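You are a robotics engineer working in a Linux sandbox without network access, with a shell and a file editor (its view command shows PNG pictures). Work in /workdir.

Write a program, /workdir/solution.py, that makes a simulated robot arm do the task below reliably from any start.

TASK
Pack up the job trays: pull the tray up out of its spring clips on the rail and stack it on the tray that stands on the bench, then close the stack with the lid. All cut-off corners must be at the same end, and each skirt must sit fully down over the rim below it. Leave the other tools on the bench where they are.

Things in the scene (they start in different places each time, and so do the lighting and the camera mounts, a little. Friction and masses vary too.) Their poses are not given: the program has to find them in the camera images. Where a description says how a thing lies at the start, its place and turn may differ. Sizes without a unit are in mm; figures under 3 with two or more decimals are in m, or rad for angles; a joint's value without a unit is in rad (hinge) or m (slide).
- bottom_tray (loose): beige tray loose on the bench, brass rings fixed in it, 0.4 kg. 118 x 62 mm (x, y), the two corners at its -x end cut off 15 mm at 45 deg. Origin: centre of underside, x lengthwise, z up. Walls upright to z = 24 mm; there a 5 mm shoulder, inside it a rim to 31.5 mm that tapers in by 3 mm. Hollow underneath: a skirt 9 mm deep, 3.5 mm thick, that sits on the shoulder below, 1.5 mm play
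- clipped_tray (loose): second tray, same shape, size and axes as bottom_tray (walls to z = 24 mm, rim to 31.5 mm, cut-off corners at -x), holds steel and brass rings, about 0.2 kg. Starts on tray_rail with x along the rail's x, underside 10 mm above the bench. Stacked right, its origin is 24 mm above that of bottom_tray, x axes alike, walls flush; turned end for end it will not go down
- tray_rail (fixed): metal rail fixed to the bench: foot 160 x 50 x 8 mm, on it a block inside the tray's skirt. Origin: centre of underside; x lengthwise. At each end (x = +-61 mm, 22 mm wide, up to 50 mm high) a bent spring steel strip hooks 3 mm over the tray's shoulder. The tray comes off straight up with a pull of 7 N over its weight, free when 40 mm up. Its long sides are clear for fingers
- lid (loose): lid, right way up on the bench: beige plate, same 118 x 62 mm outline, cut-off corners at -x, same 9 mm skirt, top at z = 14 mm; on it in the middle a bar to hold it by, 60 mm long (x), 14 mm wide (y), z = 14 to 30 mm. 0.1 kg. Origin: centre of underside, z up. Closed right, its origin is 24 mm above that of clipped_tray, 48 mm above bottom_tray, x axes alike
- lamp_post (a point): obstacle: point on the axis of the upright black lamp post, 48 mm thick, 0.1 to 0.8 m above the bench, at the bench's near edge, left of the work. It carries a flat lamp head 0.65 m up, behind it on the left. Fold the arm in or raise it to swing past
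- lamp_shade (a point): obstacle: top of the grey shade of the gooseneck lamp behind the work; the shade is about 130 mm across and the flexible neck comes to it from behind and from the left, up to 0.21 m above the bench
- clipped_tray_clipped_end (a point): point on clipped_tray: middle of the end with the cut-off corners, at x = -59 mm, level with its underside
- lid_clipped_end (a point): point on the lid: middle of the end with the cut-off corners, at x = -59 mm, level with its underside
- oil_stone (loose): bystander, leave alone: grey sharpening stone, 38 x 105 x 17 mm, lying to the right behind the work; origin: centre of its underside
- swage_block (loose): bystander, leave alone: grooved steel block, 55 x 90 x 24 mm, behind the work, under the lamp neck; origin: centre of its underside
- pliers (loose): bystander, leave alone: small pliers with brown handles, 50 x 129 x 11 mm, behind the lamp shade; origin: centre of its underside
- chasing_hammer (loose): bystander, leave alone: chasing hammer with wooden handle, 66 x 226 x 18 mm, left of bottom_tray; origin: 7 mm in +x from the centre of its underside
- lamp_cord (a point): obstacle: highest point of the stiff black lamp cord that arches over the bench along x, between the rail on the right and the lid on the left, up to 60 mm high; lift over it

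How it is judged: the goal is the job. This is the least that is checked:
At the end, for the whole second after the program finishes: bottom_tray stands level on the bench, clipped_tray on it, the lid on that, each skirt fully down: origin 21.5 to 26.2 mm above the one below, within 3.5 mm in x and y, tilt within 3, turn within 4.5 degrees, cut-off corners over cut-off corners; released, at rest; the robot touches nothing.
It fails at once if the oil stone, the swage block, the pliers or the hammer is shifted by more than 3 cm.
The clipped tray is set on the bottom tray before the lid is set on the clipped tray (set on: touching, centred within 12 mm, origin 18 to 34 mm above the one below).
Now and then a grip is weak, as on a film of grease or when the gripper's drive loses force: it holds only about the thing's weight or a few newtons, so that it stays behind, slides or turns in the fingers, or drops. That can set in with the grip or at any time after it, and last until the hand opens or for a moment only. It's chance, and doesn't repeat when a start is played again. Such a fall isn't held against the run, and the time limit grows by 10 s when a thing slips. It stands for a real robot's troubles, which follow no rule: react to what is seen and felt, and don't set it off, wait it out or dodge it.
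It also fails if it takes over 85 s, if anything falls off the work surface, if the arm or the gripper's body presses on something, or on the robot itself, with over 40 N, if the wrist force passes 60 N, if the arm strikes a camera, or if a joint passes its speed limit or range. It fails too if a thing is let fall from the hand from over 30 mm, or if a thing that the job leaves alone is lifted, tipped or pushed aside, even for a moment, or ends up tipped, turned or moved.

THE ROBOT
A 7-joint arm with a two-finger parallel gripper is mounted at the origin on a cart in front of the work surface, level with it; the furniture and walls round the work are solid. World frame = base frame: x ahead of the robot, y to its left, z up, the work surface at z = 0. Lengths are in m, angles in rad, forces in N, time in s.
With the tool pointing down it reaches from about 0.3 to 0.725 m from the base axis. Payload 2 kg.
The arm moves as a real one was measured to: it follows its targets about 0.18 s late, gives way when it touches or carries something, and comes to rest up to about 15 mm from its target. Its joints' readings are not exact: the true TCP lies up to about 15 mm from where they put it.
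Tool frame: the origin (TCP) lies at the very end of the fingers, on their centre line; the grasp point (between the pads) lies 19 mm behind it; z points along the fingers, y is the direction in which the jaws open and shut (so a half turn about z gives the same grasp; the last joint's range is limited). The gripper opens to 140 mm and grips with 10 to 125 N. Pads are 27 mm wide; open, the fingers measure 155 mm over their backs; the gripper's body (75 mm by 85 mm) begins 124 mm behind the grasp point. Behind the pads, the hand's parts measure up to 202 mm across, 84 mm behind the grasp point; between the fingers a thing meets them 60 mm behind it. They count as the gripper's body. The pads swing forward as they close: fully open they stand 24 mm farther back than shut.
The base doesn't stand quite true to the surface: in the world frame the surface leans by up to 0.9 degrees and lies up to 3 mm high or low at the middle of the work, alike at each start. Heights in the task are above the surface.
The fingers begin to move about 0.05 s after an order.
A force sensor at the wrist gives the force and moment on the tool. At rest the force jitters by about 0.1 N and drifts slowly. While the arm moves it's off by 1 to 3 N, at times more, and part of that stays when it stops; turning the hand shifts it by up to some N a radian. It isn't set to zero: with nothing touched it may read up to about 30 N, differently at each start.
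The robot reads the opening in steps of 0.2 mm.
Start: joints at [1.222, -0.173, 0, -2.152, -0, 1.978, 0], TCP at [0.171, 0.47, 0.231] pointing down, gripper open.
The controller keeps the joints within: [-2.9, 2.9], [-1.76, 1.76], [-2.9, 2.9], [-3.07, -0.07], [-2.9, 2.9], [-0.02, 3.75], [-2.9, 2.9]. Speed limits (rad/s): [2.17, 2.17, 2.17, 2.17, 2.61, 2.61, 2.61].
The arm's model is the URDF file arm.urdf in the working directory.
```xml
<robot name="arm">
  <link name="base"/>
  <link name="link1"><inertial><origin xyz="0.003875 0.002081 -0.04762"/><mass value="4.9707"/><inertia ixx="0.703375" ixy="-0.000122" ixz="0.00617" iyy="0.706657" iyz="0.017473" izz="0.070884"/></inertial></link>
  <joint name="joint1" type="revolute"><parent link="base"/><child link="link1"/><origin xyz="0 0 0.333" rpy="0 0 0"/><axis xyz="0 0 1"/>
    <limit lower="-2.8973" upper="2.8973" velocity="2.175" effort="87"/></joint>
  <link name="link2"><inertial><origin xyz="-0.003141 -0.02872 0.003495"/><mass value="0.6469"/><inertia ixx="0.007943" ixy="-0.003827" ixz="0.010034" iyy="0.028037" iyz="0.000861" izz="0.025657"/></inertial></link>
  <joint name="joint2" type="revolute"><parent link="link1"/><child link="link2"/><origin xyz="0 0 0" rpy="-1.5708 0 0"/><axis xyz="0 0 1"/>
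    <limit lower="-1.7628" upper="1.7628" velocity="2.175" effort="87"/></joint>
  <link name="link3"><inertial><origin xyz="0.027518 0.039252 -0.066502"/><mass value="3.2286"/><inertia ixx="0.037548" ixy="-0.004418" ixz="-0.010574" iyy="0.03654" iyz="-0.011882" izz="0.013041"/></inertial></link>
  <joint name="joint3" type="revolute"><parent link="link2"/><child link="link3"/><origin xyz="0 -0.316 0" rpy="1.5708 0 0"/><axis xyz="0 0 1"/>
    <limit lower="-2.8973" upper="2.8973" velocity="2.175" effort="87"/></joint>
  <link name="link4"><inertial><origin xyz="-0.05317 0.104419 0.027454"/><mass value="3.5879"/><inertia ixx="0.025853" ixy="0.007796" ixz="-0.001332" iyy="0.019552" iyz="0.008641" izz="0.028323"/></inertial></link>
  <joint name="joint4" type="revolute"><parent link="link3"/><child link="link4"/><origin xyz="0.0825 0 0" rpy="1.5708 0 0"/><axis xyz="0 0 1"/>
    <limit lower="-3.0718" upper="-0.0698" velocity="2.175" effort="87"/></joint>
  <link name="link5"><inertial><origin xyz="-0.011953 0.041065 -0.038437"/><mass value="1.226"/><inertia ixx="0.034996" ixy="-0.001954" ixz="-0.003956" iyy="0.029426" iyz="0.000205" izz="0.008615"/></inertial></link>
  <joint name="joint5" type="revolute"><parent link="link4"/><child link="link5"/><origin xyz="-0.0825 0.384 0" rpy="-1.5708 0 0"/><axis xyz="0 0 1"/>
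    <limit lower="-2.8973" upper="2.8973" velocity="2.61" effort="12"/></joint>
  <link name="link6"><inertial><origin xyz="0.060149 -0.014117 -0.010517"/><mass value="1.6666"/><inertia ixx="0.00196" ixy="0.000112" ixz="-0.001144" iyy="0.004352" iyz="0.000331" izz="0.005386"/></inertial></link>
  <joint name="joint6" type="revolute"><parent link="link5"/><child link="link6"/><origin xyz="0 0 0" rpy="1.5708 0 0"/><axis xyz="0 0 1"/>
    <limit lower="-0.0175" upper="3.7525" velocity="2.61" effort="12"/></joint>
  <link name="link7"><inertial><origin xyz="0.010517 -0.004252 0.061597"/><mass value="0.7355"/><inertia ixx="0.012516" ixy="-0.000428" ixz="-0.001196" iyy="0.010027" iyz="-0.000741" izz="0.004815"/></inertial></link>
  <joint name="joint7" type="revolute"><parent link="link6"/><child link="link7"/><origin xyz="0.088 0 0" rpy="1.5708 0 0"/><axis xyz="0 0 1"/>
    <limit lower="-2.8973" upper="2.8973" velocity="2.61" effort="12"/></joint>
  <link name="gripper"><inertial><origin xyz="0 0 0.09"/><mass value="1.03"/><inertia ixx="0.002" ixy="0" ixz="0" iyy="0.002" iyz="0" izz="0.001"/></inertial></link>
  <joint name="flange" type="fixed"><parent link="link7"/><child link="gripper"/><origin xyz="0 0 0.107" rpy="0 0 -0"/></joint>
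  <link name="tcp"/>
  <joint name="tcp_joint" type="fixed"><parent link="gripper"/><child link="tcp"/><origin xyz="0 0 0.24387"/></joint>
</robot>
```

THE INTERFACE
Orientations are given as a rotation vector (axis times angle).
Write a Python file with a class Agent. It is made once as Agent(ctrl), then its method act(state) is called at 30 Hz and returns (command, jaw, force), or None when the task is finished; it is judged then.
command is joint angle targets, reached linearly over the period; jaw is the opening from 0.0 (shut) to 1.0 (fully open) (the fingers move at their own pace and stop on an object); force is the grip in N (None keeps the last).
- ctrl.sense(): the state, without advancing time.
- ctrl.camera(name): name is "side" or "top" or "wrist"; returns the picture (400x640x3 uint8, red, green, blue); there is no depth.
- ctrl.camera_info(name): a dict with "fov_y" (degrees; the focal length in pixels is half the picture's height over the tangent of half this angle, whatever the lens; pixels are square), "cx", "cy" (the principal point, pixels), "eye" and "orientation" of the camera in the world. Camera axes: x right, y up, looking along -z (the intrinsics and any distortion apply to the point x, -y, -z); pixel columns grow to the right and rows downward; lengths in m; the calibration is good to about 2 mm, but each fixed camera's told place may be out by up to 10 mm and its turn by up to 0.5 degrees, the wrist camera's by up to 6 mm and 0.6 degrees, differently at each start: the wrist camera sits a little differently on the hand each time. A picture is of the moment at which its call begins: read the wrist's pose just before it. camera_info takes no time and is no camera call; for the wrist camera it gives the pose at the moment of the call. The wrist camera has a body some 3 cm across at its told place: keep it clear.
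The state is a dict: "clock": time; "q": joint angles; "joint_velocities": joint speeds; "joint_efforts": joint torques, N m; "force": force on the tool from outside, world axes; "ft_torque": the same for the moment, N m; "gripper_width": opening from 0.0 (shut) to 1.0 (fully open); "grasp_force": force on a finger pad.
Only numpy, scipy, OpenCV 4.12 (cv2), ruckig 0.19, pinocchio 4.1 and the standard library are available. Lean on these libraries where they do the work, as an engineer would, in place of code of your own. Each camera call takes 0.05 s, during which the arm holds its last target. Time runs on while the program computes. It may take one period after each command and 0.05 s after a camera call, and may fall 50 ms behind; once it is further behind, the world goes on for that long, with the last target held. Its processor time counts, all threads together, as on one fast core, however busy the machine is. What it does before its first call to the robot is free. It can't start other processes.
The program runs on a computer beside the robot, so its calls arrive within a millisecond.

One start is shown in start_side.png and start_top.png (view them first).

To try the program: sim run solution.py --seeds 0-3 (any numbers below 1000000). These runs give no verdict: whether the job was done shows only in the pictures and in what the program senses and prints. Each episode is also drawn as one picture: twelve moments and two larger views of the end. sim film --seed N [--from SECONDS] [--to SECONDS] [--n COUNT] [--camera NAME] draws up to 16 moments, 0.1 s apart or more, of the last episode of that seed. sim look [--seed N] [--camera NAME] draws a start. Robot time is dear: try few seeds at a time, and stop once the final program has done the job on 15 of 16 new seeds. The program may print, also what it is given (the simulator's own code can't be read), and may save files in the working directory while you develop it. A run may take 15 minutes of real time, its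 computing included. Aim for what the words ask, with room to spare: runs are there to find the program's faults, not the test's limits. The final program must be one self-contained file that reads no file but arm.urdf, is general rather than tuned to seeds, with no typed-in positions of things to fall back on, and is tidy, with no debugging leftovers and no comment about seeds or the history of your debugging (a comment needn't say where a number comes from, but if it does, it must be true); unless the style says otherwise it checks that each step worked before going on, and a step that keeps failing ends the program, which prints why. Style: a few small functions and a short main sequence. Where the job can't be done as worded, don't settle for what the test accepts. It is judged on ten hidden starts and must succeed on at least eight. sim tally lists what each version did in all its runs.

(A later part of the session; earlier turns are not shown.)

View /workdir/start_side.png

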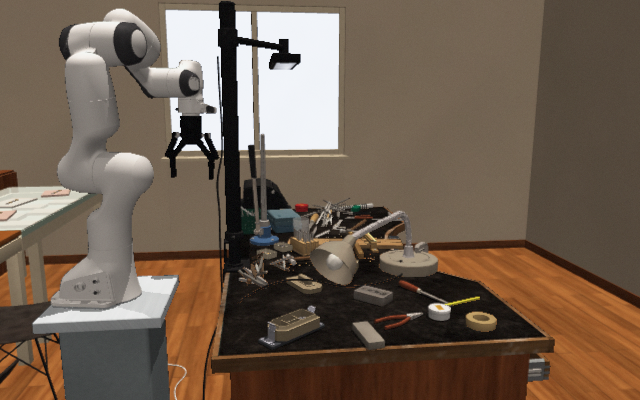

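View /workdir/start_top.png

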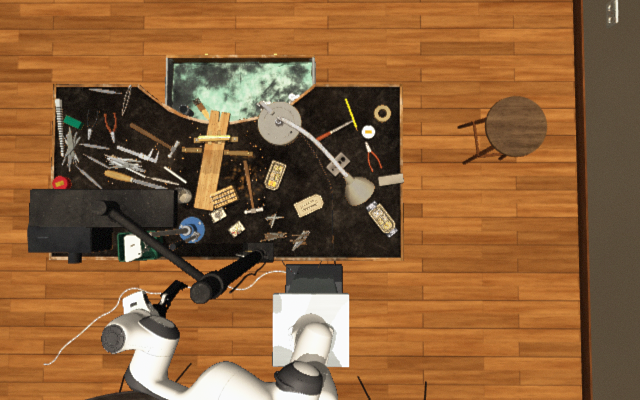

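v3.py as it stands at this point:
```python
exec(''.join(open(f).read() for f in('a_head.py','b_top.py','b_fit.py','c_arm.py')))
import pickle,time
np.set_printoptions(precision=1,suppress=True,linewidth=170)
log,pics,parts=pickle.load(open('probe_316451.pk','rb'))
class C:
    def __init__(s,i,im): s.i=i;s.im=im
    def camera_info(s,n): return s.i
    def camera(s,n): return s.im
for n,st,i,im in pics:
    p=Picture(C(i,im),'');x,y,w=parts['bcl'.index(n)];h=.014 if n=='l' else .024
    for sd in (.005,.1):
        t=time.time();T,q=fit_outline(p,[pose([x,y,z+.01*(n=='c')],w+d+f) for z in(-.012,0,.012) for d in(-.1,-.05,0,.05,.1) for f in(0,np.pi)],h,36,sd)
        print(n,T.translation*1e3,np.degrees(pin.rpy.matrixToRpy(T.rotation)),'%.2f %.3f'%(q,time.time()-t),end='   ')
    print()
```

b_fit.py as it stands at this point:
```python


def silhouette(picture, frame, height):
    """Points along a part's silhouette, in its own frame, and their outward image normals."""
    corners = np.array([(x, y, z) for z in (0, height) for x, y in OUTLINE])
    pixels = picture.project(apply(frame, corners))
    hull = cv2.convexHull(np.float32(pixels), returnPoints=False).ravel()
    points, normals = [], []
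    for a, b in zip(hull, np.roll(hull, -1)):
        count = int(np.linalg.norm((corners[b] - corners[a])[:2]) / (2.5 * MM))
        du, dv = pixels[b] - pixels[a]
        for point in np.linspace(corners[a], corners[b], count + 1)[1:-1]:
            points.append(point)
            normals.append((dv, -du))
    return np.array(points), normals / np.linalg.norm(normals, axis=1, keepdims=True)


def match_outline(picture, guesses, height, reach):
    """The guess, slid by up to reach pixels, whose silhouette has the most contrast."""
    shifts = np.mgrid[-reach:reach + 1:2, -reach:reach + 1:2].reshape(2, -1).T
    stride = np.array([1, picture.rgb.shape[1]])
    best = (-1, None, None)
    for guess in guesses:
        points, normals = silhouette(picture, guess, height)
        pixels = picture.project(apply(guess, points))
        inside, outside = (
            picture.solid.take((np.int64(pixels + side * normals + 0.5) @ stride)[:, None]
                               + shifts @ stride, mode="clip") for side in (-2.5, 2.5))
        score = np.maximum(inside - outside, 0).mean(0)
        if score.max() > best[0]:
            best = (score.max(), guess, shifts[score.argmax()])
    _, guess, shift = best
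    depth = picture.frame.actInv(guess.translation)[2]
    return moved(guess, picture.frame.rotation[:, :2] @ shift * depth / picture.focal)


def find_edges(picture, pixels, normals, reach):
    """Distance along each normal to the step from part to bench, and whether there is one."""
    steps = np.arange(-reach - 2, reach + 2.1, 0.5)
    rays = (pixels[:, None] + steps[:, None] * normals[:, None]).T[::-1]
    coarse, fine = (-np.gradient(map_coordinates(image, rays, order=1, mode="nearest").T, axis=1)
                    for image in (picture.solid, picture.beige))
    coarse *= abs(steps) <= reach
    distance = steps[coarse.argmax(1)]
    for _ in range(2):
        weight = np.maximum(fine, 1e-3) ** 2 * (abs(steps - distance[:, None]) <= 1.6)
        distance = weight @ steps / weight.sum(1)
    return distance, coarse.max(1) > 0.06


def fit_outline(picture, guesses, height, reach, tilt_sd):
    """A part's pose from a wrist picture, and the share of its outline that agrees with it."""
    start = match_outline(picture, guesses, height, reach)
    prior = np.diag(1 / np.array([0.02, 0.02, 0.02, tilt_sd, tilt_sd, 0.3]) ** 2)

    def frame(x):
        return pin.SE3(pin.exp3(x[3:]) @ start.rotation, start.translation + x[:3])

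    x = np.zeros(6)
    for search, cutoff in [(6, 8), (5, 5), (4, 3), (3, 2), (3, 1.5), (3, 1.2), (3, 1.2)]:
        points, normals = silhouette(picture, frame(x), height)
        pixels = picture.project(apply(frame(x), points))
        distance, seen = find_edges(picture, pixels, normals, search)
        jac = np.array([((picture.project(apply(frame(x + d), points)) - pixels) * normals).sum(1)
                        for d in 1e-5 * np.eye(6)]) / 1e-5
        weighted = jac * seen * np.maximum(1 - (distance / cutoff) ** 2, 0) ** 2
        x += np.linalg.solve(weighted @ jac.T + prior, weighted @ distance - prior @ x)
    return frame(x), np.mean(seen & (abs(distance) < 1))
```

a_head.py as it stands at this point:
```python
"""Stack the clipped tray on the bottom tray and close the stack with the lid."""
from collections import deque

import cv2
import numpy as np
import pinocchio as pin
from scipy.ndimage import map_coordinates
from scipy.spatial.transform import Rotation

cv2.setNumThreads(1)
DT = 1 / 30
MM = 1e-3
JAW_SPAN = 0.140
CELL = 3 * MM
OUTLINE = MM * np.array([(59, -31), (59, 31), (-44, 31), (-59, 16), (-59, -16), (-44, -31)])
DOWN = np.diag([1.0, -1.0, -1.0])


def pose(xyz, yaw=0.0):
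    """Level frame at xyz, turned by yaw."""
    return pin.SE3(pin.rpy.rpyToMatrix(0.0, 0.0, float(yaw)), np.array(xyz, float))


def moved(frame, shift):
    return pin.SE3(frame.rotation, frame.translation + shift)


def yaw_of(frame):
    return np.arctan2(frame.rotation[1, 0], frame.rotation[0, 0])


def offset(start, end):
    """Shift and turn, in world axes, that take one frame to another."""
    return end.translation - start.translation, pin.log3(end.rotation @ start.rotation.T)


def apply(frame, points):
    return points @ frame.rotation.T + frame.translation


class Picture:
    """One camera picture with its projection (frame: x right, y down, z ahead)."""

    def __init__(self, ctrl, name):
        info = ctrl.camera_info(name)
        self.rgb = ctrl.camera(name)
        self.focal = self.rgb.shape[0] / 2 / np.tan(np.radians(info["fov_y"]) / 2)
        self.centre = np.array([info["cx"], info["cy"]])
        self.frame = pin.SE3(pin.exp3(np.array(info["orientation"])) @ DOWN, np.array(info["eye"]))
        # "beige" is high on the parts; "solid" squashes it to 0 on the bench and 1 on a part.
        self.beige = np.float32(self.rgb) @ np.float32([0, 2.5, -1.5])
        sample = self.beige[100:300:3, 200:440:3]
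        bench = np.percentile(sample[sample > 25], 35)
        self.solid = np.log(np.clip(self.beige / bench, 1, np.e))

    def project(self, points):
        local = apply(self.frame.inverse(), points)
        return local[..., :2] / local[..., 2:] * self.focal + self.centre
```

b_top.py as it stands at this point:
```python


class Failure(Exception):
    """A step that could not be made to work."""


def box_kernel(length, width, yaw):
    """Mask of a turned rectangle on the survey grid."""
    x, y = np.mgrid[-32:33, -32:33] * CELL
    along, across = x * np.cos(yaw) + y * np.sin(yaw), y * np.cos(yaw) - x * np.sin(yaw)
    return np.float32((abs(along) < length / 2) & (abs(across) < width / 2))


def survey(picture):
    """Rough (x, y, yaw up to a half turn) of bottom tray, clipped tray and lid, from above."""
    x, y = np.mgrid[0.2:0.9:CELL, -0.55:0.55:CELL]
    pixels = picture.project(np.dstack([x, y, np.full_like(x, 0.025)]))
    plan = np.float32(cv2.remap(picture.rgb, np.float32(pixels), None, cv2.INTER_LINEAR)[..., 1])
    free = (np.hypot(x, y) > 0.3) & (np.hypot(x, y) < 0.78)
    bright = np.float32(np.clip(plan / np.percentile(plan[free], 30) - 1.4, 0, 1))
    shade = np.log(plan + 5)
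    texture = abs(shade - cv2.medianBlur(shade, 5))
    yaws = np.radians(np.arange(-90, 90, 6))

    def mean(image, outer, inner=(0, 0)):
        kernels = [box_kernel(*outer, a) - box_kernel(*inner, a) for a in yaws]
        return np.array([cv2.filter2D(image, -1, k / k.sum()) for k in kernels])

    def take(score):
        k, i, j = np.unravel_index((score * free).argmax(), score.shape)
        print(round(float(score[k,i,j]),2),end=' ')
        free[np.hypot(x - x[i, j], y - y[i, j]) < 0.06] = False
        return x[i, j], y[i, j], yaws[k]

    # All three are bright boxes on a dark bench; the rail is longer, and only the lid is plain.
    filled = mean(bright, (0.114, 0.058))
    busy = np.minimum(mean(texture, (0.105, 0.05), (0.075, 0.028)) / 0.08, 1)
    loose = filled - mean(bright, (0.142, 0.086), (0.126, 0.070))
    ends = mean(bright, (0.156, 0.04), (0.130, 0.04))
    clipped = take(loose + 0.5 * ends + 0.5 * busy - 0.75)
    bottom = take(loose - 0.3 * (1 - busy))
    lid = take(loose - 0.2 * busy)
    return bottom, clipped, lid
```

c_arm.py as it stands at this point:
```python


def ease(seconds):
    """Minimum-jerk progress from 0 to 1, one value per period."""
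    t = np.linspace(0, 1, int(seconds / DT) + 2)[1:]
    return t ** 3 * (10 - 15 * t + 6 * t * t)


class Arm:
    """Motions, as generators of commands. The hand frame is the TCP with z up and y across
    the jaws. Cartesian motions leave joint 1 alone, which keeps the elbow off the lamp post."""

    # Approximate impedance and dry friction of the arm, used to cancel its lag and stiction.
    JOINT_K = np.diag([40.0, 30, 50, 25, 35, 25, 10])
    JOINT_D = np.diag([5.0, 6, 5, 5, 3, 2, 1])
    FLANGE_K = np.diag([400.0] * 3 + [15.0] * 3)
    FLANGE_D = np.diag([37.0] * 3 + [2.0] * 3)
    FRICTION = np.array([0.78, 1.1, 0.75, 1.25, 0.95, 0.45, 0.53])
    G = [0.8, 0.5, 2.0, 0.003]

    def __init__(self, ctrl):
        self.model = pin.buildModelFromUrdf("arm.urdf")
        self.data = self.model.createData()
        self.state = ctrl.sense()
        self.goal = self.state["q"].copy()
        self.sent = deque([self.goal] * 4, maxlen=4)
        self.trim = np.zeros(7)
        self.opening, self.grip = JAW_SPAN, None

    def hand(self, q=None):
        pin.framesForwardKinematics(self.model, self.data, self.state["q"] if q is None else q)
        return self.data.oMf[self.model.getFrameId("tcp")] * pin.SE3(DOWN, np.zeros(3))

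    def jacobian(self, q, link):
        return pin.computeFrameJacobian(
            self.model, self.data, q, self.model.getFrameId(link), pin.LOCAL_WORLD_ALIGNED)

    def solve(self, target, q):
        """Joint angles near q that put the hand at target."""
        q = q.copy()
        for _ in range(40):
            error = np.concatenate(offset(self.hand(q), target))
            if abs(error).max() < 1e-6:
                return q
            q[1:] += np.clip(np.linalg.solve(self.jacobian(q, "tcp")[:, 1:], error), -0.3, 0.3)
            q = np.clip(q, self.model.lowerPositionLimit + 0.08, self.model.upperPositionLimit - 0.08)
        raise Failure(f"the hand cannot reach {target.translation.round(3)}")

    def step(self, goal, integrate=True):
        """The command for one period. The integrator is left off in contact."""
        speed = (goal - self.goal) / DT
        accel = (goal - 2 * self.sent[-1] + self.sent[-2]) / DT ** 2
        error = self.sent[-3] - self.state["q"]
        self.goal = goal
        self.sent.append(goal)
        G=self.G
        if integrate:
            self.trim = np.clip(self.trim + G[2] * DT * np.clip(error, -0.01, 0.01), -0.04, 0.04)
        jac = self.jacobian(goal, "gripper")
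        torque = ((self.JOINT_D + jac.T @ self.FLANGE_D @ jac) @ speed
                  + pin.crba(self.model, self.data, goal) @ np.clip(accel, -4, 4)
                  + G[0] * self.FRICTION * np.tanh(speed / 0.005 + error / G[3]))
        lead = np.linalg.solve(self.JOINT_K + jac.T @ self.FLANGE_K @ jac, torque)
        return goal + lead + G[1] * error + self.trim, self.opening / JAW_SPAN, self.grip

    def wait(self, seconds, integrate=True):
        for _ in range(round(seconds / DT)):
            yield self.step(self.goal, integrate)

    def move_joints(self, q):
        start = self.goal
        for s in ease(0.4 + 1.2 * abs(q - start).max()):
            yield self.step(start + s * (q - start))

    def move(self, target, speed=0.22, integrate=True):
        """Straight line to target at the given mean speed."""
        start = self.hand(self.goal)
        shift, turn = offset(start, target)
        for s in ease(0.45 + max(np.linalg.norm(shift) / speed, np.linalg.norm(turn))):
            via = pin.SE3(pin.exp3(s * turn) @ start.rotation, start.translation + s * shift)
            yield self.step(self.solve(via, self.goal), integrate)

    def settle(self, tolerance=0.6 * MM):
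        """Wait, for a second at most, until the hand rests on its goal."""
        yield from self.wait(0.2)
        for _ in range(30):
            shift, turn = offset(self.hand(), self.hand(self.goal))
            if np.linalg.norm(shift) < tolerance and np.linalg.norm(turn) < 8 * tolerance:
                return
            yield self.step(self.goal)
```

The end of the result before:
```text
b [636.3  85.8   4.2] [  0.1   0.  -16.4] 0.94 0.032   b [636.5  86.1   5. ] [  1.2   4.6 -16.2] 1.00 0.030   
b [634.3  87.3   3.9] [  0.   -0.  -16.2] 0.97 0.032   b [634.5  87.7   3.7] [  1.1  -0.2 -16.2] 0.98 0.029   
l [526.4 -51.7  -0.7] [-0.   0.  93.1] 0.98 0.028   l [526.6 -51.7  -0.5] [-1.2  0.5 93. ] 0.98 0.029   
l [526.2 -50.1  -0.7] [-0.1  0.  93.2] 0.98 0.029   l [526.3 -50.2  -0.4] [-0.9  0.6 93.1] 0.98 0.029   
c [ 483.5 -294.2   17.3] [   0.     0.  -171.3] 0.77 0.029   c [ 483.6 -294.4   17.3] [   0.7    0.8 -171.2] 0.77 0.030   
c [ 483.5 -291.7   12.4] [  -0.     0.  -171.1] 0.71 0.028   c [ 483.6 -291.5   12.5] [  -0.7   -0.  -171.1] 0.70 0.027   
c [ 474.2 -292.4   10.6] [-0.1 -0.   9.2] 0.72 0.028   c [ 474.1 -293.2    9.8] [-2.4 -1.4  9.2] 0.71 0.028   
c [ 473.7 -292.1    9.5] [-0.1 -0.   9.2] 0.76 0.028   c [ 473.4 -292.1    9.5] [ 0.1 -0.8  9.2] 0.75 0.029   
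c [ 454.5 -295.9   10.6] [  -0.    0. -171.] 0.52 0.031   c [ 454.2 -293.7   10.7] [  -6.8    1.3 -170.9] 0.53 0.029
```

```bash
cd /workdir; python3 - <<'E'
s=open('b_fit.py').read()
s=s.replace('''        score = np.maximum(inside - outside, 0).mean(0)''','''        score = (inside - outside)[clear_of_clips(points)].clip(0).mean(0)''')
s=s.replace('''np.mean(seen & (abs(distance) < 1))''','''np.mean((seen & (abs(distance) < 1))[clear_of_clips(points)])''')
s=s.replace('def match_outline','''def clear_of_clips(points):
    return abs(points[:, 1]) > 13 * MM


def match_outline''')
s+='''

def locate(picture, part, near, reach=16, turn=0.1, either_end=False):
    """A part's pose near a guess; it is taken as level unless it clearly is not."""
    def fit(guesses, reach, tilt_sd):
        return fit_outline(picture, guesses, part.height, reach, tilt_sd)

    def guesses(flip):
        return [pose(near.translation + dz * UP, yaw_of(near) + flip + a)
                for dz in (-0.012, 0, 0.012) for a in np.arange(-turn, turn + 0.01, 0.05)]

    level, share = max((fit(guesses(flip), reach, 0.003) for flip in (0, np.pi)[:1 + either_end]),
                       key=lambda result: result[1])
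    leaning, leaning_share = max(
        (fit([level * pin.SE3(pin.exp3(0.2 * np.array(axis)), np.zeros(3))], 6, 0.1)
         for axis in [(0, 0, 0), (1, 0, 0), (-1, 0, 0), (0, 1, 0), (0, -1, 0)]),
        key=lambda result: result[1])
    dbg(picture, part, level, share, leaning, leaning_share)  #D
    if tilt_of(leaning) > 0.07 and leaning_share > share + 0.08:
        level, share = leaning, leaning_share
    if share < 0.3:
        raise Failure(f"cannot see the {part.name}")
    return level
'''
open('b_fit.py','w').write(s)

s=open('a_head.py').read()
s=s.replace('import deque','import deque, namedtuple').replace('import map_coordinates','import gaussian_filter1d, map_coordinates').replace('from scipy.spatial.transform import Rotation\n','')
a=s.index('DT = ');b=s.index('def pose')
s=s[:a]+'''
DT = 1 / 30
MM = 1e-3
UP = np.array([0.0, 0.0, 1.0])
DOWN = np.diag([1.0, -1.0, -1.0])
JAW_SPAN = 0.140
CELL = 3 * MM       # grid of the overhead survey
PITCH = 24 * MM     # height of a part above the one it sits on
LANE_X = 0.41       # the hand crosses the bench this near the base, short of the lamp shade
CARRY_Z = 0.095     # TCP height at which a held part clears the lamp cord
TRIES = 4

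OUTLINE = MM * np.array([(59, -31), (59, 31), (-44, 31), (-59, 16), (-59, -16), (-44, -31)])
# Height of the upright wall, width where gripped, TCP height on the part, grip force.
Part = namedtuple("Part", "name height width grasp_z grip")
BOTTOM = Part("bottom tray", 24 * MM, 62 * MM, 5 * MM, 70.0)
TRAY = BOTTOM._replace(name="clipped tray")
LID = Part("lid", 14 * MM, 14 * MM, 16 * MM, 50.0)


class Failure(Exception):
    """A step that did not work."""


'''+s[b:]
s=s.replace('def offset(','''def tilt_of(frame):
    return np.arccos(min(frame.rotation[2, 2], 1.0))


def offset(''')
open('a_head.py','w').write(s)

s=open('b_top.py').read()
s=s[s.index('\n\ndef box_kernel'):]
s=s.replace("        print(round(float(score[k,i,j]),2),end=' ')\n","""        if score[k, i, j] < 0.55:
            raise Failure(f"the {part.name} is not in the overhead picture")
""").replace('def take(score)','def take(part, score)').replace('clipped = take(','clipped = take(TRAY, ').replace('bottom = take(','bottom = take(BOTTOM, ').replace('lid = take(','lid = take(LID, ').replace('return x[i, j], y[i, j], yaws[k]','return pose([x[i, j], y[i, j], 0], yaws[k])').replace('Rough (x, y, yaw up to a half turn) of','Rough poses, up to a half turn, of').replace('return bottom, clipped, lid','return bottom, moved(clipped, 10 * MM * UP), lid')
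open('b_top.py','w').write(s)

s=open('c_arm.py').read()
s=s.replace('    G = [0.8, 0.5, 2.0, 0.003]\n','')
s=s[:s.index('    def step(')]+'''    def width(self):
        return self.state["gripper_width"] * JAW_SPAN

    def step(self, goal, wrench=None):
        """The command for one period: track goal, or, given a wrench, stay soft and exert that."""
        speed = (goal - self.goal) / DT
        accel = (goal - 2 * self.sent[-1] + self.sent[-2]) / DT ** 2
        error = self.sent[0] - self.state["q"] if wrench is None else np.zeros(7)
        self.goal = goal
        self.sent.append(goal)
        self.trim = np.clip(self.trim + 2.5 * DT * np.clip(error, -0.006, 0.006), -0.025, 0.025)
        jac = self.jacobian(goal, "gripper")
        torque = ((self.JOINT_D + jac.T @ self.FLANGE_D @ jac) @ speed
                  + pin.crba(self.model, self.data, goal) @ np.clip(accel, -3, 3)
                  + 0.9 * self.FRICTION * np.tanh(speed / 0.005 + error / 0.004))
        if wrench is not None:
            torque += self.jacobian(goal, "tcp").T @ wrench
        lead = np.linalg.solve(self.JOINT_K + jac.T @ self.FLANGE_K @ jac, torque)
        return goal + lead + 0.7 * error + self.trim, self.opening / JAW_SPAN, self.grip

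    def stop_here(self):
        self.goal = self.state["q"].copy()
        self.sent.extend([self.goal] * 3)

    def move_joints(self, q):
        start = self.goal
        for s in ease(0.4 + 1.2 * abs(q - start).max()):
            yield self.step(start + s * (q - start))

    def move(self, *frames, speed=0.22, until=lambda: False):
        """Pass through frames, corners rounded. Returns whether until() cut the motion short."""
        knots = np.array([np.r_[f.translation, pin.rpy.matrixToRpy(f.rotation)]
                          for f in (self.hand(self.goal), *frames)])
        legs = np.linalg.norm(np.diff(knots, axis=0).reshape(-1, 2, 3), axis=2) / [speed, 0.9]
        times = np.r_[0, np.cumsum(legs.max(1))]
        progress = np.pad(ease(0.35 + times[-1]), 3, mode="edge") * times[-1]
        path = np.array([np.interp(progress, times, column) for column in knots.T]).T
        force = self.state["force"]
        for point in gaussian_filter1d(path, 2.5, axis=0, mode="nearest"):
            yield self.step(self.solve(pin.SE3(pin.rpy.rpyToMatrix(point[3:]), point[:3]), self.goal))
            if until():
                self.stop_here()
                return True
            if np.linalg.norm(self.state["force"] - force) > 28:
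                self.stop_here()
                raise Failure("the hand met an obstacle")
        return False

    def settle(self, tolerance=1 * MM):
        """Wait, for a second at most, until the hand rests on its goal."""
        for count in range(30):
            yield self.step(self.goal)
            shift, turn = map(np.linalg.norm, offset(self.hand(), self.hand(self.goal)))
            if count > 2 and shift < tolerance and turn < 8 * tolerance:
                return

    def lower(self, target, speed, limit=4.0):
        """Move down to target, or to first contact. Returns whether it touched."""
        rest = self.state["force"][2]
        return (yield from self.move(target, speed=speed,
                                     until=lambda: self.state["force"][2] - rest > limit))

    def press(self, floor):
        """Press down with a slight wiggle, so that a skirt slides home over the tapered rim."""
        for t in np.arange(0, 1.3, DT):
            strength = min(t / 0.3, 1, (1.3 - t) / 0.3) * (self.hand().translation[2] > floor)
            wrench = [2.5 * np.cos(14 * t), 2.5 * np.sin(14 * t), -11, 0, 0, 0.4 * np.sin(19 * t)]
            yield self.step(self.goal, strength * np.array(wrench))
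        self.stop_here()

    def jaws(self, opening, grip=None):
        """Work the jaws until they stop, letting the arm give way."""
        self.opening, self.grip = opening, grip
        widths = []
        while len(widths) < 8 or (np.ptp(widths[-5:]) > 0.3 * MM and len(widths) < 75):
            yield self.step(self.goal, np.zeros(6))
            widths.append(self.width())
        self.stop_here()
'''
s=s.replace('deque([self.goal] * 4, maxlen=4)','deque([self.goal] * 3, maxlen=3)')
open('c_arm.py','w').write(s)
E
cat > d_main.py <<'E'


def cord_overlap(picture, lid):
    """How far the lid's right-hand end reaches past a dark line (the cord) across its top."""
    along = np.arange(-56, 0) * MM
    side = np.sign(lid.rotation[1, 0])
    points = np.array([[(side * x, y, LID.height) for x in along] for y in (-0.022, 0.022)])
    levels = map_coordinates(picture.beige, picture.project(apply(lid, points)).T[::-1], order=1)
    dark = (levels < 0.4 * np.median(levels)).any(1)
    return along[dark].max() + 59 * MM if dark.any() else 0.0


def above(frame, height):
    """Level hand pose over a part, whichever way round turns the wrist less."""
    return pose(frame.translation + height * UP, (yaw_of(frame) + 1.0) % np.pi - 1.0)


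class Agent:
    def __init__(self, ctrl):
        self.ctrl = ctrl
        self.arm = Arm(ctrl)
        self.where = {}
        self.script = self.run()

    def act(self, state):
        self.arm.state = state
        try:
            return next(self.script, None)
        except Failure as why:
            print(f"Stopped: {why}")
            return None

    def run(self):
        self.where = dict(zip((BOTTOM, TRAY, LID), survey(Picture(self.ctrl, "top"))))
        yield from self.swing_past_post()
        yield from self.find(BOTTOM)
        yield from self.stack(TRAY, BOTTOM)
        yield from self.stack(LID, TRAY)
        print("Trays stacked and lid closed.")

    def stack(self, part, base):
        """Put part on base, starting over from wherever it lies if a step fails."""
        for attempt in range(TRIES):
            try:
                if not self.holds(part):
                    overlap = yield from self.find(part, any_turn=attempt > 0)
                    yield from self.grasp(part, base)
                    yield from self.lift(part, overlap)
                yield from self.carry(part, base)
                yield from self.seat(part, base)
                yield from self.release(part, base)
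                return
            except Failure as why:
                print(f"Try {attempt + 1}: {why}")
        raise Failure(f"the {part.name} could not be stacked in {TRIES} tries")

    def swing_past_post(self):
        """Fold in, turn to face the bench, and reach out to the lane."""
        arm = self.arm
        arm.opening = 0.095
        for turn in (arm.goal[0], 0.0):
            yield from arm.move_joints(np.array([turn, -1.15, 0, -2.72, 0, 1.57, 0]))
        yield from arm.move_joints(arm.solve(pose([LANE_X + 0.05, -0.02, 0.17]), arm.goal))

    def route(self, target):
        """Waypoints to target: up first, and along the lane to or from the right-hand side."""
        here = self.arm.hand(self.arm.goal)
        start, end = here.translation, target.translation
        z = max(CARRY_Z, end[2])
        frames = [moved(here, max(z - start[2], 0) * UP)]
        if (start[1] < -0.12) != (end[1] < -0.12):
            frames += [pose([min(p[0], LANE_X), min(p[1], -0.02), z], yaw_of(f))
                       for p, f in ((start, here), (end, target))]
        return [*frames, moved(target, (z - end[2]) * UP), target]

    def look(self, part, **search):
        """Measure where part is with the wrist camera."""
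        yield from self.arm.settle()
        picture = Picture(self.ctrl, "wrist")
        self.where[part] = locate(picture, part, self.where[part], **search)
        return picture

    def find(self, part, any_turn=False):
        """Look from a stand-off, then from close above. Returns the lid's overlap with the cord."""
        arm = self.arm
        if arm.opening != 0.095:
            yield from arm.jaws(0.095)
        yield from arm.move(*self.route(moved(above(self.where[part], 0.12), [-0.04, 0, 0])))
        yield from self.look(part, reach=50, turn=1.55 if any_turn else 0.15, either_end=True)
        yield from arm.move(above(self.where[part], 0.07))
        picture = yield from self.look(part, either_end=True)
        return cord_overlap(picture, self.where[part]) if part is LID else 0.0

    def holds(self, part):
        return self.arm.opening == 0 and 0.6 * part.width < self.arm.width() < part.width + 0.012

    def move_holding(self, part, *frames, speed):
        """Move while watching the grip and keeping track of where the part is."""
        lost = yield from self.arm.move(*frames, speed=speed, until=lambda: not self.holds(part))
        self.where[part] = self.arm.hand() * self.held
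        if lost:
            self.where[part].translation[2] = 10 * MM
            raise Failure(f"the {part.name} slipped out of the fingers")

    def grasp(self, part, base):
        arm = self.arm
        grips = [pose(part.grasp_z * UP, flip) for flip in (0, np.pi)]
        grip = min(grips, key=lambda g: max(abs(yaw_of(self.where[p] * g)) for p in (part, base)))
        target = self.where[part] * grip
        self.held = grip.inverse()
        arm.opening = part.width + 0.033
        yield from arm.move(moved(target, 0.035 * UP))
        yield from arm.settle()
        # The lid's bar is low, so feel for the plate with the fingertips.
        touched = yield from arm.lower(moved(target, -0.015 * UP * (part is LID)), 0.035)
        print('touch', touched, 1e3*offset(target, arm.hand())[0])  #D
        if touched:
            yield from arm.move(moved(arm.hand(), 2 * MM * UP))
        yield from arm.settle()
        yield from arm.jaws(0, part.grip)
        print('grip', arm.state['clock'], arm.width(), 1e3*offset(target, arm.hand())[0])  #D
        if abs(arm.width() - part.width) > 4 * MM:
            yield from arm.jaws(part.width + 0.033)
            raise Failure(f"the jaws did not close on the {part.name}")

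    def lift(self, part, overlap):
        """Pull straight up, first drawing the part out from under the cord if need be."""
        start = self.arm.hand()
        if overlap:
            left = start.rotation[:, 0] * np.sign(start.rotation[1, 0])
            raised = moved(start, 8 * MM * UP)
            start = moved(raised, (overlap + 8 * MM) * left)
            yield from self.move_holding(part, raised, start, speed=0.06)
        yield from self.move_holding(part, moved(start, 0.05 * UP), speed=0.04)

    def seated_hand(self, base):
        """Where the hand is when the held part sits on base."""
        return self.where[base] * pose(PITCH * UP) * self.held.inverse()

    def carry(self, part, base):
        """Hover over base, hiding it from the camera, and measure how the part lies in the hand."""
        arm = self.arm
        hover = pose([-8 * MM, 0, 0.045])
        turned = np.cos(yaw_of(self.seated_hand(base)) - yaw_of(above(self.where[base], 0))) < 0
        if self.base_touched or turned:
            aside = self.seated_hand(base) * pose([0.02, -0.088 if turned else 0.088, 0.06])
            yield from self.move_holding(part, *self.route(aside), speed=0.18)
            height = self.where[base].translation[2]
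            yield from self.look(base, reach=24, turn=0.25)
            self.where[base] = pose([*self.where[base].translation[:2], height], yaw_of(self.where[base]))
        yield from self.move_holding(part, *self.route(self.seated_hand(base) * hover), speed=0.18)
        self.base_touched = True
        yield from self.look(part)
        self.held = arm.hand().inverse() * self.where[part]
        print('held', arm.state['clock'], 1e3*self.held.translation, np.degrees(pin.rpy.matrixToRpy(self.held.rotation)))  #D

    def seat(self, part, base):
        """Lower the part over the rim, press it home and check its height."""
        arm = self.arm
        target = self.seated_hand(base)
        yield from self.move_holding(part, moved(target, 14 * MM * UP), speed=0.08)
        yield from arm.settle(0.6 * MM)
        yield from arm.lower(moved(target, -8 * MM * UP), 0.02)
        print('lowered', 1e3*offset(target, arm.hand())[0])  #D
        yield from arm.press(target.translation[2] - 5 * MM)
        print('pressed', arm.state['clock'], 1e3*offset(target, arm.hand())[0], np.degrees(offset(target, arm.hand())[1]))  #D
        gap = offset(target, arm.hand())[0][2]
        if gap > 4.5 * MM:
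            raise Failure(f"the {part.name} stopped {gap / MM:.0f} mm above its seat")

    def release(self, part, base):
        """Let go, rise, and check in the picture that the part sits fully down."""
        arm = self.arm
        self.where[part] = seat = self.where[base] * pose(PITCH * UP)
        yield from arm.jaws(part.width + 0.025)
        arm.opening = 0.095
        yield from arm.move(moved(arm.hand(), 0.045 * UP), above(seat, 0.07), speed=0.12)
        yield from self.look(part, reach=30, turn=0.2, either_end=True)
        shift, turn = offset(seat, self.where[part])
        print('VERIFY', arm.state['clock'], shift*1e3, np.degrees(turn))  #D
        if abs(shift[2]) > 3 * MM or np.hypot(*shift[:2]) > 6 * MM or np.linalg.norm(turn) > 0.07:
            raise Failure(f"the {part.name} does not sit right on the {base.name}")
        self.base_touched = False
E
sed -i 's/^        self.where = {}$/        self.where = {}             # latest pose of each part\n        self.held = None            # pose of the gripped part in the hand frame\n        self.base_touched = False   # a failed try may have shifted the stack/' d_main.py
cat > z_dev.py <<'E'

import pickle
np.set_printoptions(precision=1,suppress=True,linewidth=170)
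PICS=[]
def dbg(p,part,a,sa,b,sb):
    print('  fit',part.name,a.translation*1e3,'%.1f %.2f |'%(np.degrees(yaw_of(a)),sa),'%.1f'%(b.translation[2]*1e3),np.degrees(pin.rpy.matrixToRpy(b.rotation))[:2],'%.2f'%sb)
    PICS.append((part.name,p.rgb,p.focal,p.centre,p.frame.homogeneous,a.homogeneous,p.project(apply(a,silhouette(p,a,part.height)[0]))))
_A=Agent
class Agent(_A):
    def __init__(s,c):
        super().__init__(c);s.log=[];s.id='%d'%(c.camera_info('top')['eye'][0]*1e6)
    def act(s,st):
        r=super().act(st);s.log.append((st,s.arm.hand().translation,s.arm.sent[0]))
        if r is None: pickle.dump((s.log,PICS),open(f'log_{s.id}.pk','wb'));print('log',s.id)
        return r
E
cat > mk.sh <<'E'
cat a_head.py b_top.py b_fit.py c_arm.py d_main.py | grep -v '#D$' > solution.py
cat a_head.py b_top.py b_fit.py c_arm.py d_main.py z_dev.py > dev.py
E
cat > show.py <<'E'
import pickle,sys,cv2,numpy as np
c=[]
for f in sys.argv[1:]:
  for p in pickle.load(open(f'log_{f}.pk','rb'))[1]:
    im=cv2.resize(p[1][...,::-1],None,fx=1.5,fy=1.5,interpolation=cv2.INTER_CUBIC)
    for u in p[-1][::2]: cv2.circle(im,tuple(np.int32((u+.5)*1.5)),1,(0,0,255),-1)
    c.append(im[120:540,290:670])
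while len(c)%5:c.append(0*c[0])
cv2.imwrite('m.png',np.vstack([np.hstack(c[i:i+5]) for i in range(0,len(c),5)]))
E
sh mk.sh; python3 v3.py | cut -c1-70; sim run dev.py --seeds 11
```

```text
b [636.3  85.8   4.2] [  0.1   0.  -16.4] 0.99 0.036   b [636.5  86.1 
b [634.3  87.3   3.9] [  0.   -0.  -16.2] 0.96 0.035   b [634.5  87.7 
l [526.4 -51.7  -0.7] [-0.   0.  93.1] 0.97 0.034   l [526.6 -51.7  -0
l [526.2 -50.1  -0.7] [-0.1  0.  93.2] 0.97 0.034   l [526.3 -50.2  -0
c [ 473.1 -295.9   14.8] [-0.  -0.   8.8] 0.95 0.037   c [ 474.7 -294.
c [ 473.4 -293.4   11.4] [-0.  0.  9.] 0.94 0.033   c [ 473.8 -293.8  
c [ 474.2 -292.4   10.6] [-0.1 -0.   9.2] 0.85 0.034   c [ 474.1 -293.
c [ 473.7 -292.1    9.5] [-0.1 -0.   9.2] 0.90 0.032   c [ 473.4 -292.
c [ 474.1 -292.8   10.7] [-0.1 -0.   9.1] 0.60 0.032   c [ 474.1 -293.
seed 11: ran (49.4 s, 0.65 s of it while the program computed)
  peaks (forces smoothed over 0.04 s; joint_speed as a share of its limit): {'wrist_N': 9.81, 'joint_speed': 0.63}
  printed:
      fit bottom tray [635.   88.    5.7] -16.3 0.98 | 3.9 [-4.  -1.9] 0.96
      fit bottom tray [634.4  85.9   3.7] -16.4 1.00 | 3.3 [ 0.4 -0.9] 1.00
      fit clipped tray [ 475.6 -291.5   13.9] 9.0 0.90 | 4.8 [12.8 -3.6] 0.96
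      fit clipped tray [ 473.1 -293.6   10.4] 9.1 0.95 | 10.7 [0.2 0.8] 0.95
    touch False [ 0.1 -0.7  0.6]
    grip 16.4667 0.058447 [ 0.4 -0.5  1.3]
      fit clipped tray [627.7  91.   70.5] -16.5 0.80 | 70.0 [-0.2 -0.7] 0.80
    held 23.1667 [ 0.1  3.2 -8.1] [-0. -0.  0.]
    lowered [ 0.7  0.3 -0.4]
    pressed 26.6167 [ 0.9  0.3 -0.6] [ 0.  -0.   0.1]
      fit clipped tray [635.2  85.7  28.9] -16.5 1.00 | 29.1 [1.3 0.5] 1.00
    VERIFY 28.1833 [ 0.9 -0.2  1.2] [ 0.   0.  -0.1]
      fit lid [527.2 -49.5  -2.9] 93.1 0.82 | -3.8 [-1.1 -3.3] 0.82
      fit lid [526.  -51.7  -0.5] 93.1 0.96 | -0.6 [-0.1 -0.3] 0.97
    touch True [ 0.7 -0.5  0.1]
    grip 35.4 0.011183 [ 1.2 -0.2  2.5]
      fit lid [629.6  90.2  95.8] -16.7 0.65 | 97.4 [-11.5   1.8] 0.66
    held 41.5667 [  1.3   3.1 -18.2] [ 0.1  0.  -0.1]
    lowered [-0.2  0.  -2. ]
    pressed 45.6833 [-0.6 -0.4 -3.6] [0.  0.  0.1]
      fit lid [636.2  84.6  50.9] -16.4 0.98 | 50.5 [ 0.4 -0.7] 0.98
    VERIFY 48.05 [ 0.9 -1.1 -1.9] [-0.  -0.   0.1]
    Trays stacked and lid closed.
    log 444426
seed 11 drawn, picture: /workdir/pics/film_3_11.png
1 run
```

View /workdir/pics/film_3_11.png

```bash
cd /workdir; python3 show.py 444426; cat > tr.py <<'E'
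import pickle,sys,numpy as np
np.set_printoptions(precision=1,suppress=True,linewidth=170)
L=pickle.load(open(f'log_{sys.argv[1]}.pk','rb'))[0]
L=[l for l in L if float(sys.argv[2])<l[0]['clock']<float(sys.argv[3])]
for s,p,g in L[::int(sys.argv[4])]: print('%.2f'%s['clock'],p*1e3,s['force']-L[0][0]['force'],'w %.1f g %.0f'%(s['gripper_width']*140,s['grasp_force']))
E
python3 tr.py 444426 15.4 18.8 6;echo; python3 tr.py 444426 24 27.2 6; echo;python3 tr.py 444426 33.2 38.8 8;echo; python3 tr.py 444426 42.6 46.4 6
```

View /workdir/m.png

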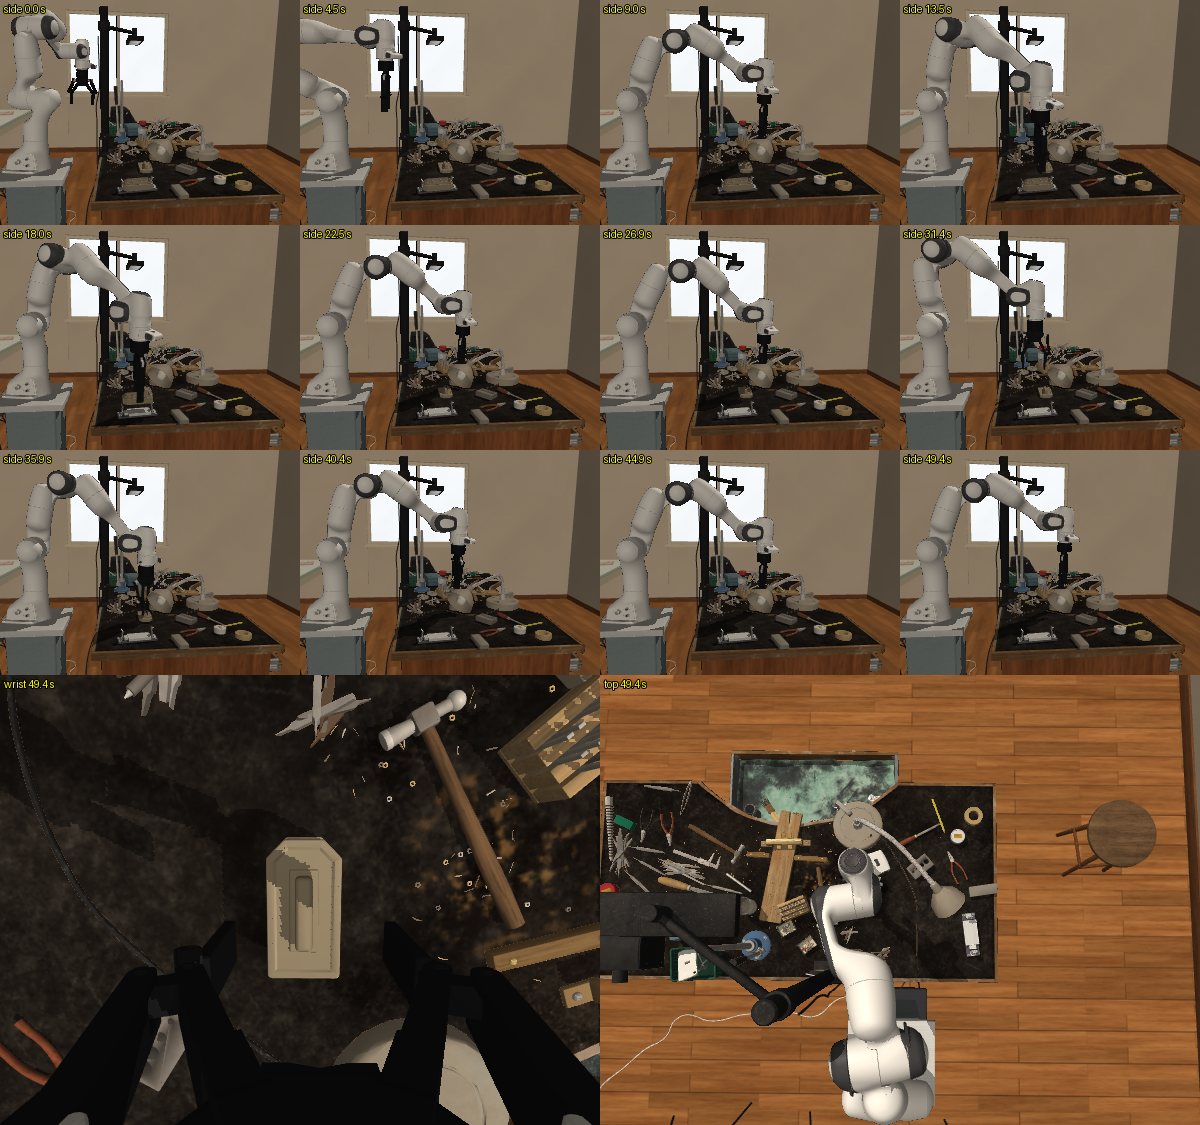

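```text
15.43 [ 473.2 -293.4   24.7] [0. 0. 0.] w 94.9 g 0
15.63 [ 473.5 -293.8   19.1] [0.7 0.4 0.4] w 94.9 g 0
15.83 [ 473.4 -294.2   16.3] [ 0.3 -0.1  0.5] w 94.9 g 0
16.03 [ 473.2 -294.2   16. ] [0.3 0.  0.6] w 94.9 g 0
16.23 [ 473.2 -294.2   16. ] [ 0.4 -0.1  0.2] w 76.8 g 0
16.43 [ 473.5 -294.    16.7] [0.1 0.7 2.7] w 58.4 g 74
16.63 [ 473.5 -294.    16.7] [0.2 0.6 0.8] w 58.4 g 74
16.83 [ 473.5 -294.    16.7] [ 0.4  0.  -1.3] w 58.4 g 74
17.03 [ 473.2 -293.9   18.2] [ 1.5 -0.3 -5.6] w 58.4 g 73
17.23 [ 472.  -294.    22.7] [  1.4  -1.1 -10.1] w 58.4 g 73
17.43 [ 473.1 -293.7   37.1] [ 0.1  0.4 -4. ] w 58.4 g 73
17.63 [ 473.  -293.9   52.8] [ 0.5 -0.3 -1.7] w 58.4 g 73
17.83 [ 472.8 -293.6   60.6] [ 0.1  0.2 -1.7] w 58.4 g 73
18.03 [ 472.6 -294.    63.4] [ 0.3 -0.1 -2.3] w 58.4 g 73
18.23 [ 473.4 -293.9   65.9] [ 0.2  0.2 -2.5] w 58.4 g 73
18.43 [ 473.7 -293.9   66.5] [ 0.  -0.2 -2.5] w 58.4 g 73
18.63 [ 473.3 -293.7   66.8] [-0.   0.2 -2.7] w 58.4 g 73

24.02 [632.5  83.1  50.7] [0. 0. 0.] w 58.4 g 73
24.22 [633.   83.2  50.1] [-0.2  0.1  0.1] w 58.4 g 73
24.42 [633.   83.2  50.1] [-0.1  0.1  0.3] w 58.4 g 73
24.62 [632.7  83.2  49.6] [-0.4 -0.1  0.4] w 58.4 g 73
24.82 [632.6  83.3  46.8] [-0.5 -0.3 -0.1] w 58.4 g 73
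25.02 [633.3  82.9  42.9] [ 0.1 -0.2  0.1] w 58.4 g 73
25.22 [633.9  83.1  38. ] [ 0.  -0.4  0.4] w 58.4 g 73
25.42 [634.4  83.2  35.4] [-0.9 -0.4  2.7] w 58.4 g 74
25.62 [634.2  83.2  35.1] [-0.8 -0.2  7. ] w 58.4 g 74
25.82 [634.1  83.   34.8] [-2.3  1.5 10.4] w 58.4 g 74
26.02 [634.1  83.3  34.8] [-1.2 -1.2 10.3] w 58.4 g 74
26.22 [634.   83.   34.8] [-0.7  1.5 10.4] w 58.4 g 74
26.42 [634.1  83.4  34.8] [-2.4 -1.8 10.4] w 58.4 g 74
26.62 [634.3  83.2  35.2] [-1.3 -0.1  6. ] w 58.4 g 74
26.82 [634.6  83.1  35.7] [-0.1 -0.1  2.9] w 86.7 g 0
27.02 [634.6  83.1  35.9] [-0.1 -0.2  2.7] w 89.3 g 0

33.23 [526.1 -51.7  50.1] [0. 0. 0.] w 47.1 g 0
33.50 [525.8 -51.7  49.5] [0.1 0.1 0.2] w 47.1 g 0
33.77 [525.8 -51.5  41.6] [-0.3  0.   0.2] w 47.1 g 0
34.03 [525.8 -51.9  28.7] [-0.2 -0.4  0.4] w 47.1 g 0
34.30 [525.9 -52.2  16. ] [-0.1 -0.1  0.1] w 47.1 g 0
34.57 [527.5 -52.2  15.8] [ 0.1 -0.1  0.3] w 47.1 g 0
34.83 [526.5 -51.9  16.8] [ 0.1 -0.1  0.2] w 47.1 g 0
35.10 [526.6 -51.9  17. ] [0.2 0.  0.1] w 44.7 g 0
35.37 [527.2 -52.   18.1] [ 0.1  0.1 -0.8] w 11.2 g 51
35.63 [527.1 -52.   18. ] [ 0.1  0.2 -1. ] w 11.2 g 51
35.90 [526.6 -50.3  22.6] [ 0.4 -0.6 -0.7] w 11.2 g 51
36.17 [526.6 -33.9  26.3] [-0.1 -0.3 -1. ] w 11.2 g 51
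36.43 [525.1 -19.6  25.3] [ 0.2  0.1 -1.3] w 11.2 g 51
36.70 [525.3 -16.2  25.7] [ 0.3 -0.1 -0.8] w 11.2 g 51
36.97 [525.5 -16.2  26. ] [ 0.2 -0.2 -1.5] w 11.2 g 51
37.23 [526.2 -16.1  30.6] [ 0.1 -0.2 -1.2] w 11.2 g 51
37.50 [524.8 -16.2  41. ] [ 0.1 -0.3 -1.5] w 11.2 g 51
37.77 [525.2 -16.   56. ] [ 0.1 -0.5 -1.2] w 11.2 g 51
38.03 [525.  -15.9  68.4] [-0.3 -0.  -0.8] w 11.2 g 51
38.30 [525.  -15.8  74.8] [ 0.3 -0.1 -1.2] w 11.2 g 51
38.57 [524.9 -15.8  75.6] [-0.2 -0.2 -1.2] w 11.2 g 51

42.62 [633.8  83.5  85.6] [0. 0. 0.] w 11.2 g 51
42.82 [633.7  83.5  85.6] [-0.   0.1  0. ] w 11.2 g 51
43.02 [633.7  83.5  85.6] [0.1 0.1 0. ] w 11.2 g 51
43.22 [633.5  83.5  85.4] [-0.1 -0.  -0.1] w 11.2 g 51
43.42 [633.4  83.5  85.3] [-0.  -0.2 -0.1] w 11.2 g 51
43.62 [632.8  83.4  84.6] [-0.2 -0.3  0. ] w 11.2 g 51
43.82 [632.1  83.6  82.4] [-0.4  0.3  0.4] w 11.2 g 51
44.02 [632.2  83.3  78.7] [-0.4  0.2  0. ] w 11.2 g 51
44.22 [632.5  83.3  73.1] [-0.2  0.1  0.3] w 11.2 g 51
44.42 [633.   83.2  69.2] [-1.4 -0.2  3.8] w 11.2 g 51
44.62 [633.3  83.2  69.2] [-0.8  0.1  3.3] w 11.2 g 51
44.82 [632.7  82.6  68. ] [-0.2  2.   8. ] w 11.2 g 51
45.02 [632.9  82.8  68. ] [-2.  -0.7  8.5] w 11.2 g 51
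45.22 [632.1  82.7  67.1] [0.8 0.9 7.7] w 11.2 g 51
45.42 [632.3  82.7  67.2] [-2.5  0.4  9.3] w 11.2 g 52
45.62 [632.3  82.8  67.2] [-1.1 -0.8  7.1] w 11.2 g 51
45.82 [632.5  82.7  67.7] [ 0.1 -0.1  0.9] w 29.3 g 0
46.02 [632.5  82.7  67.7] [-0.3 -0.1  0.7] w 39.0 g 0
46.22 [632.8  82.7  68.4] [-0.1 -0.3  0.6] w 73.8 g 0
```

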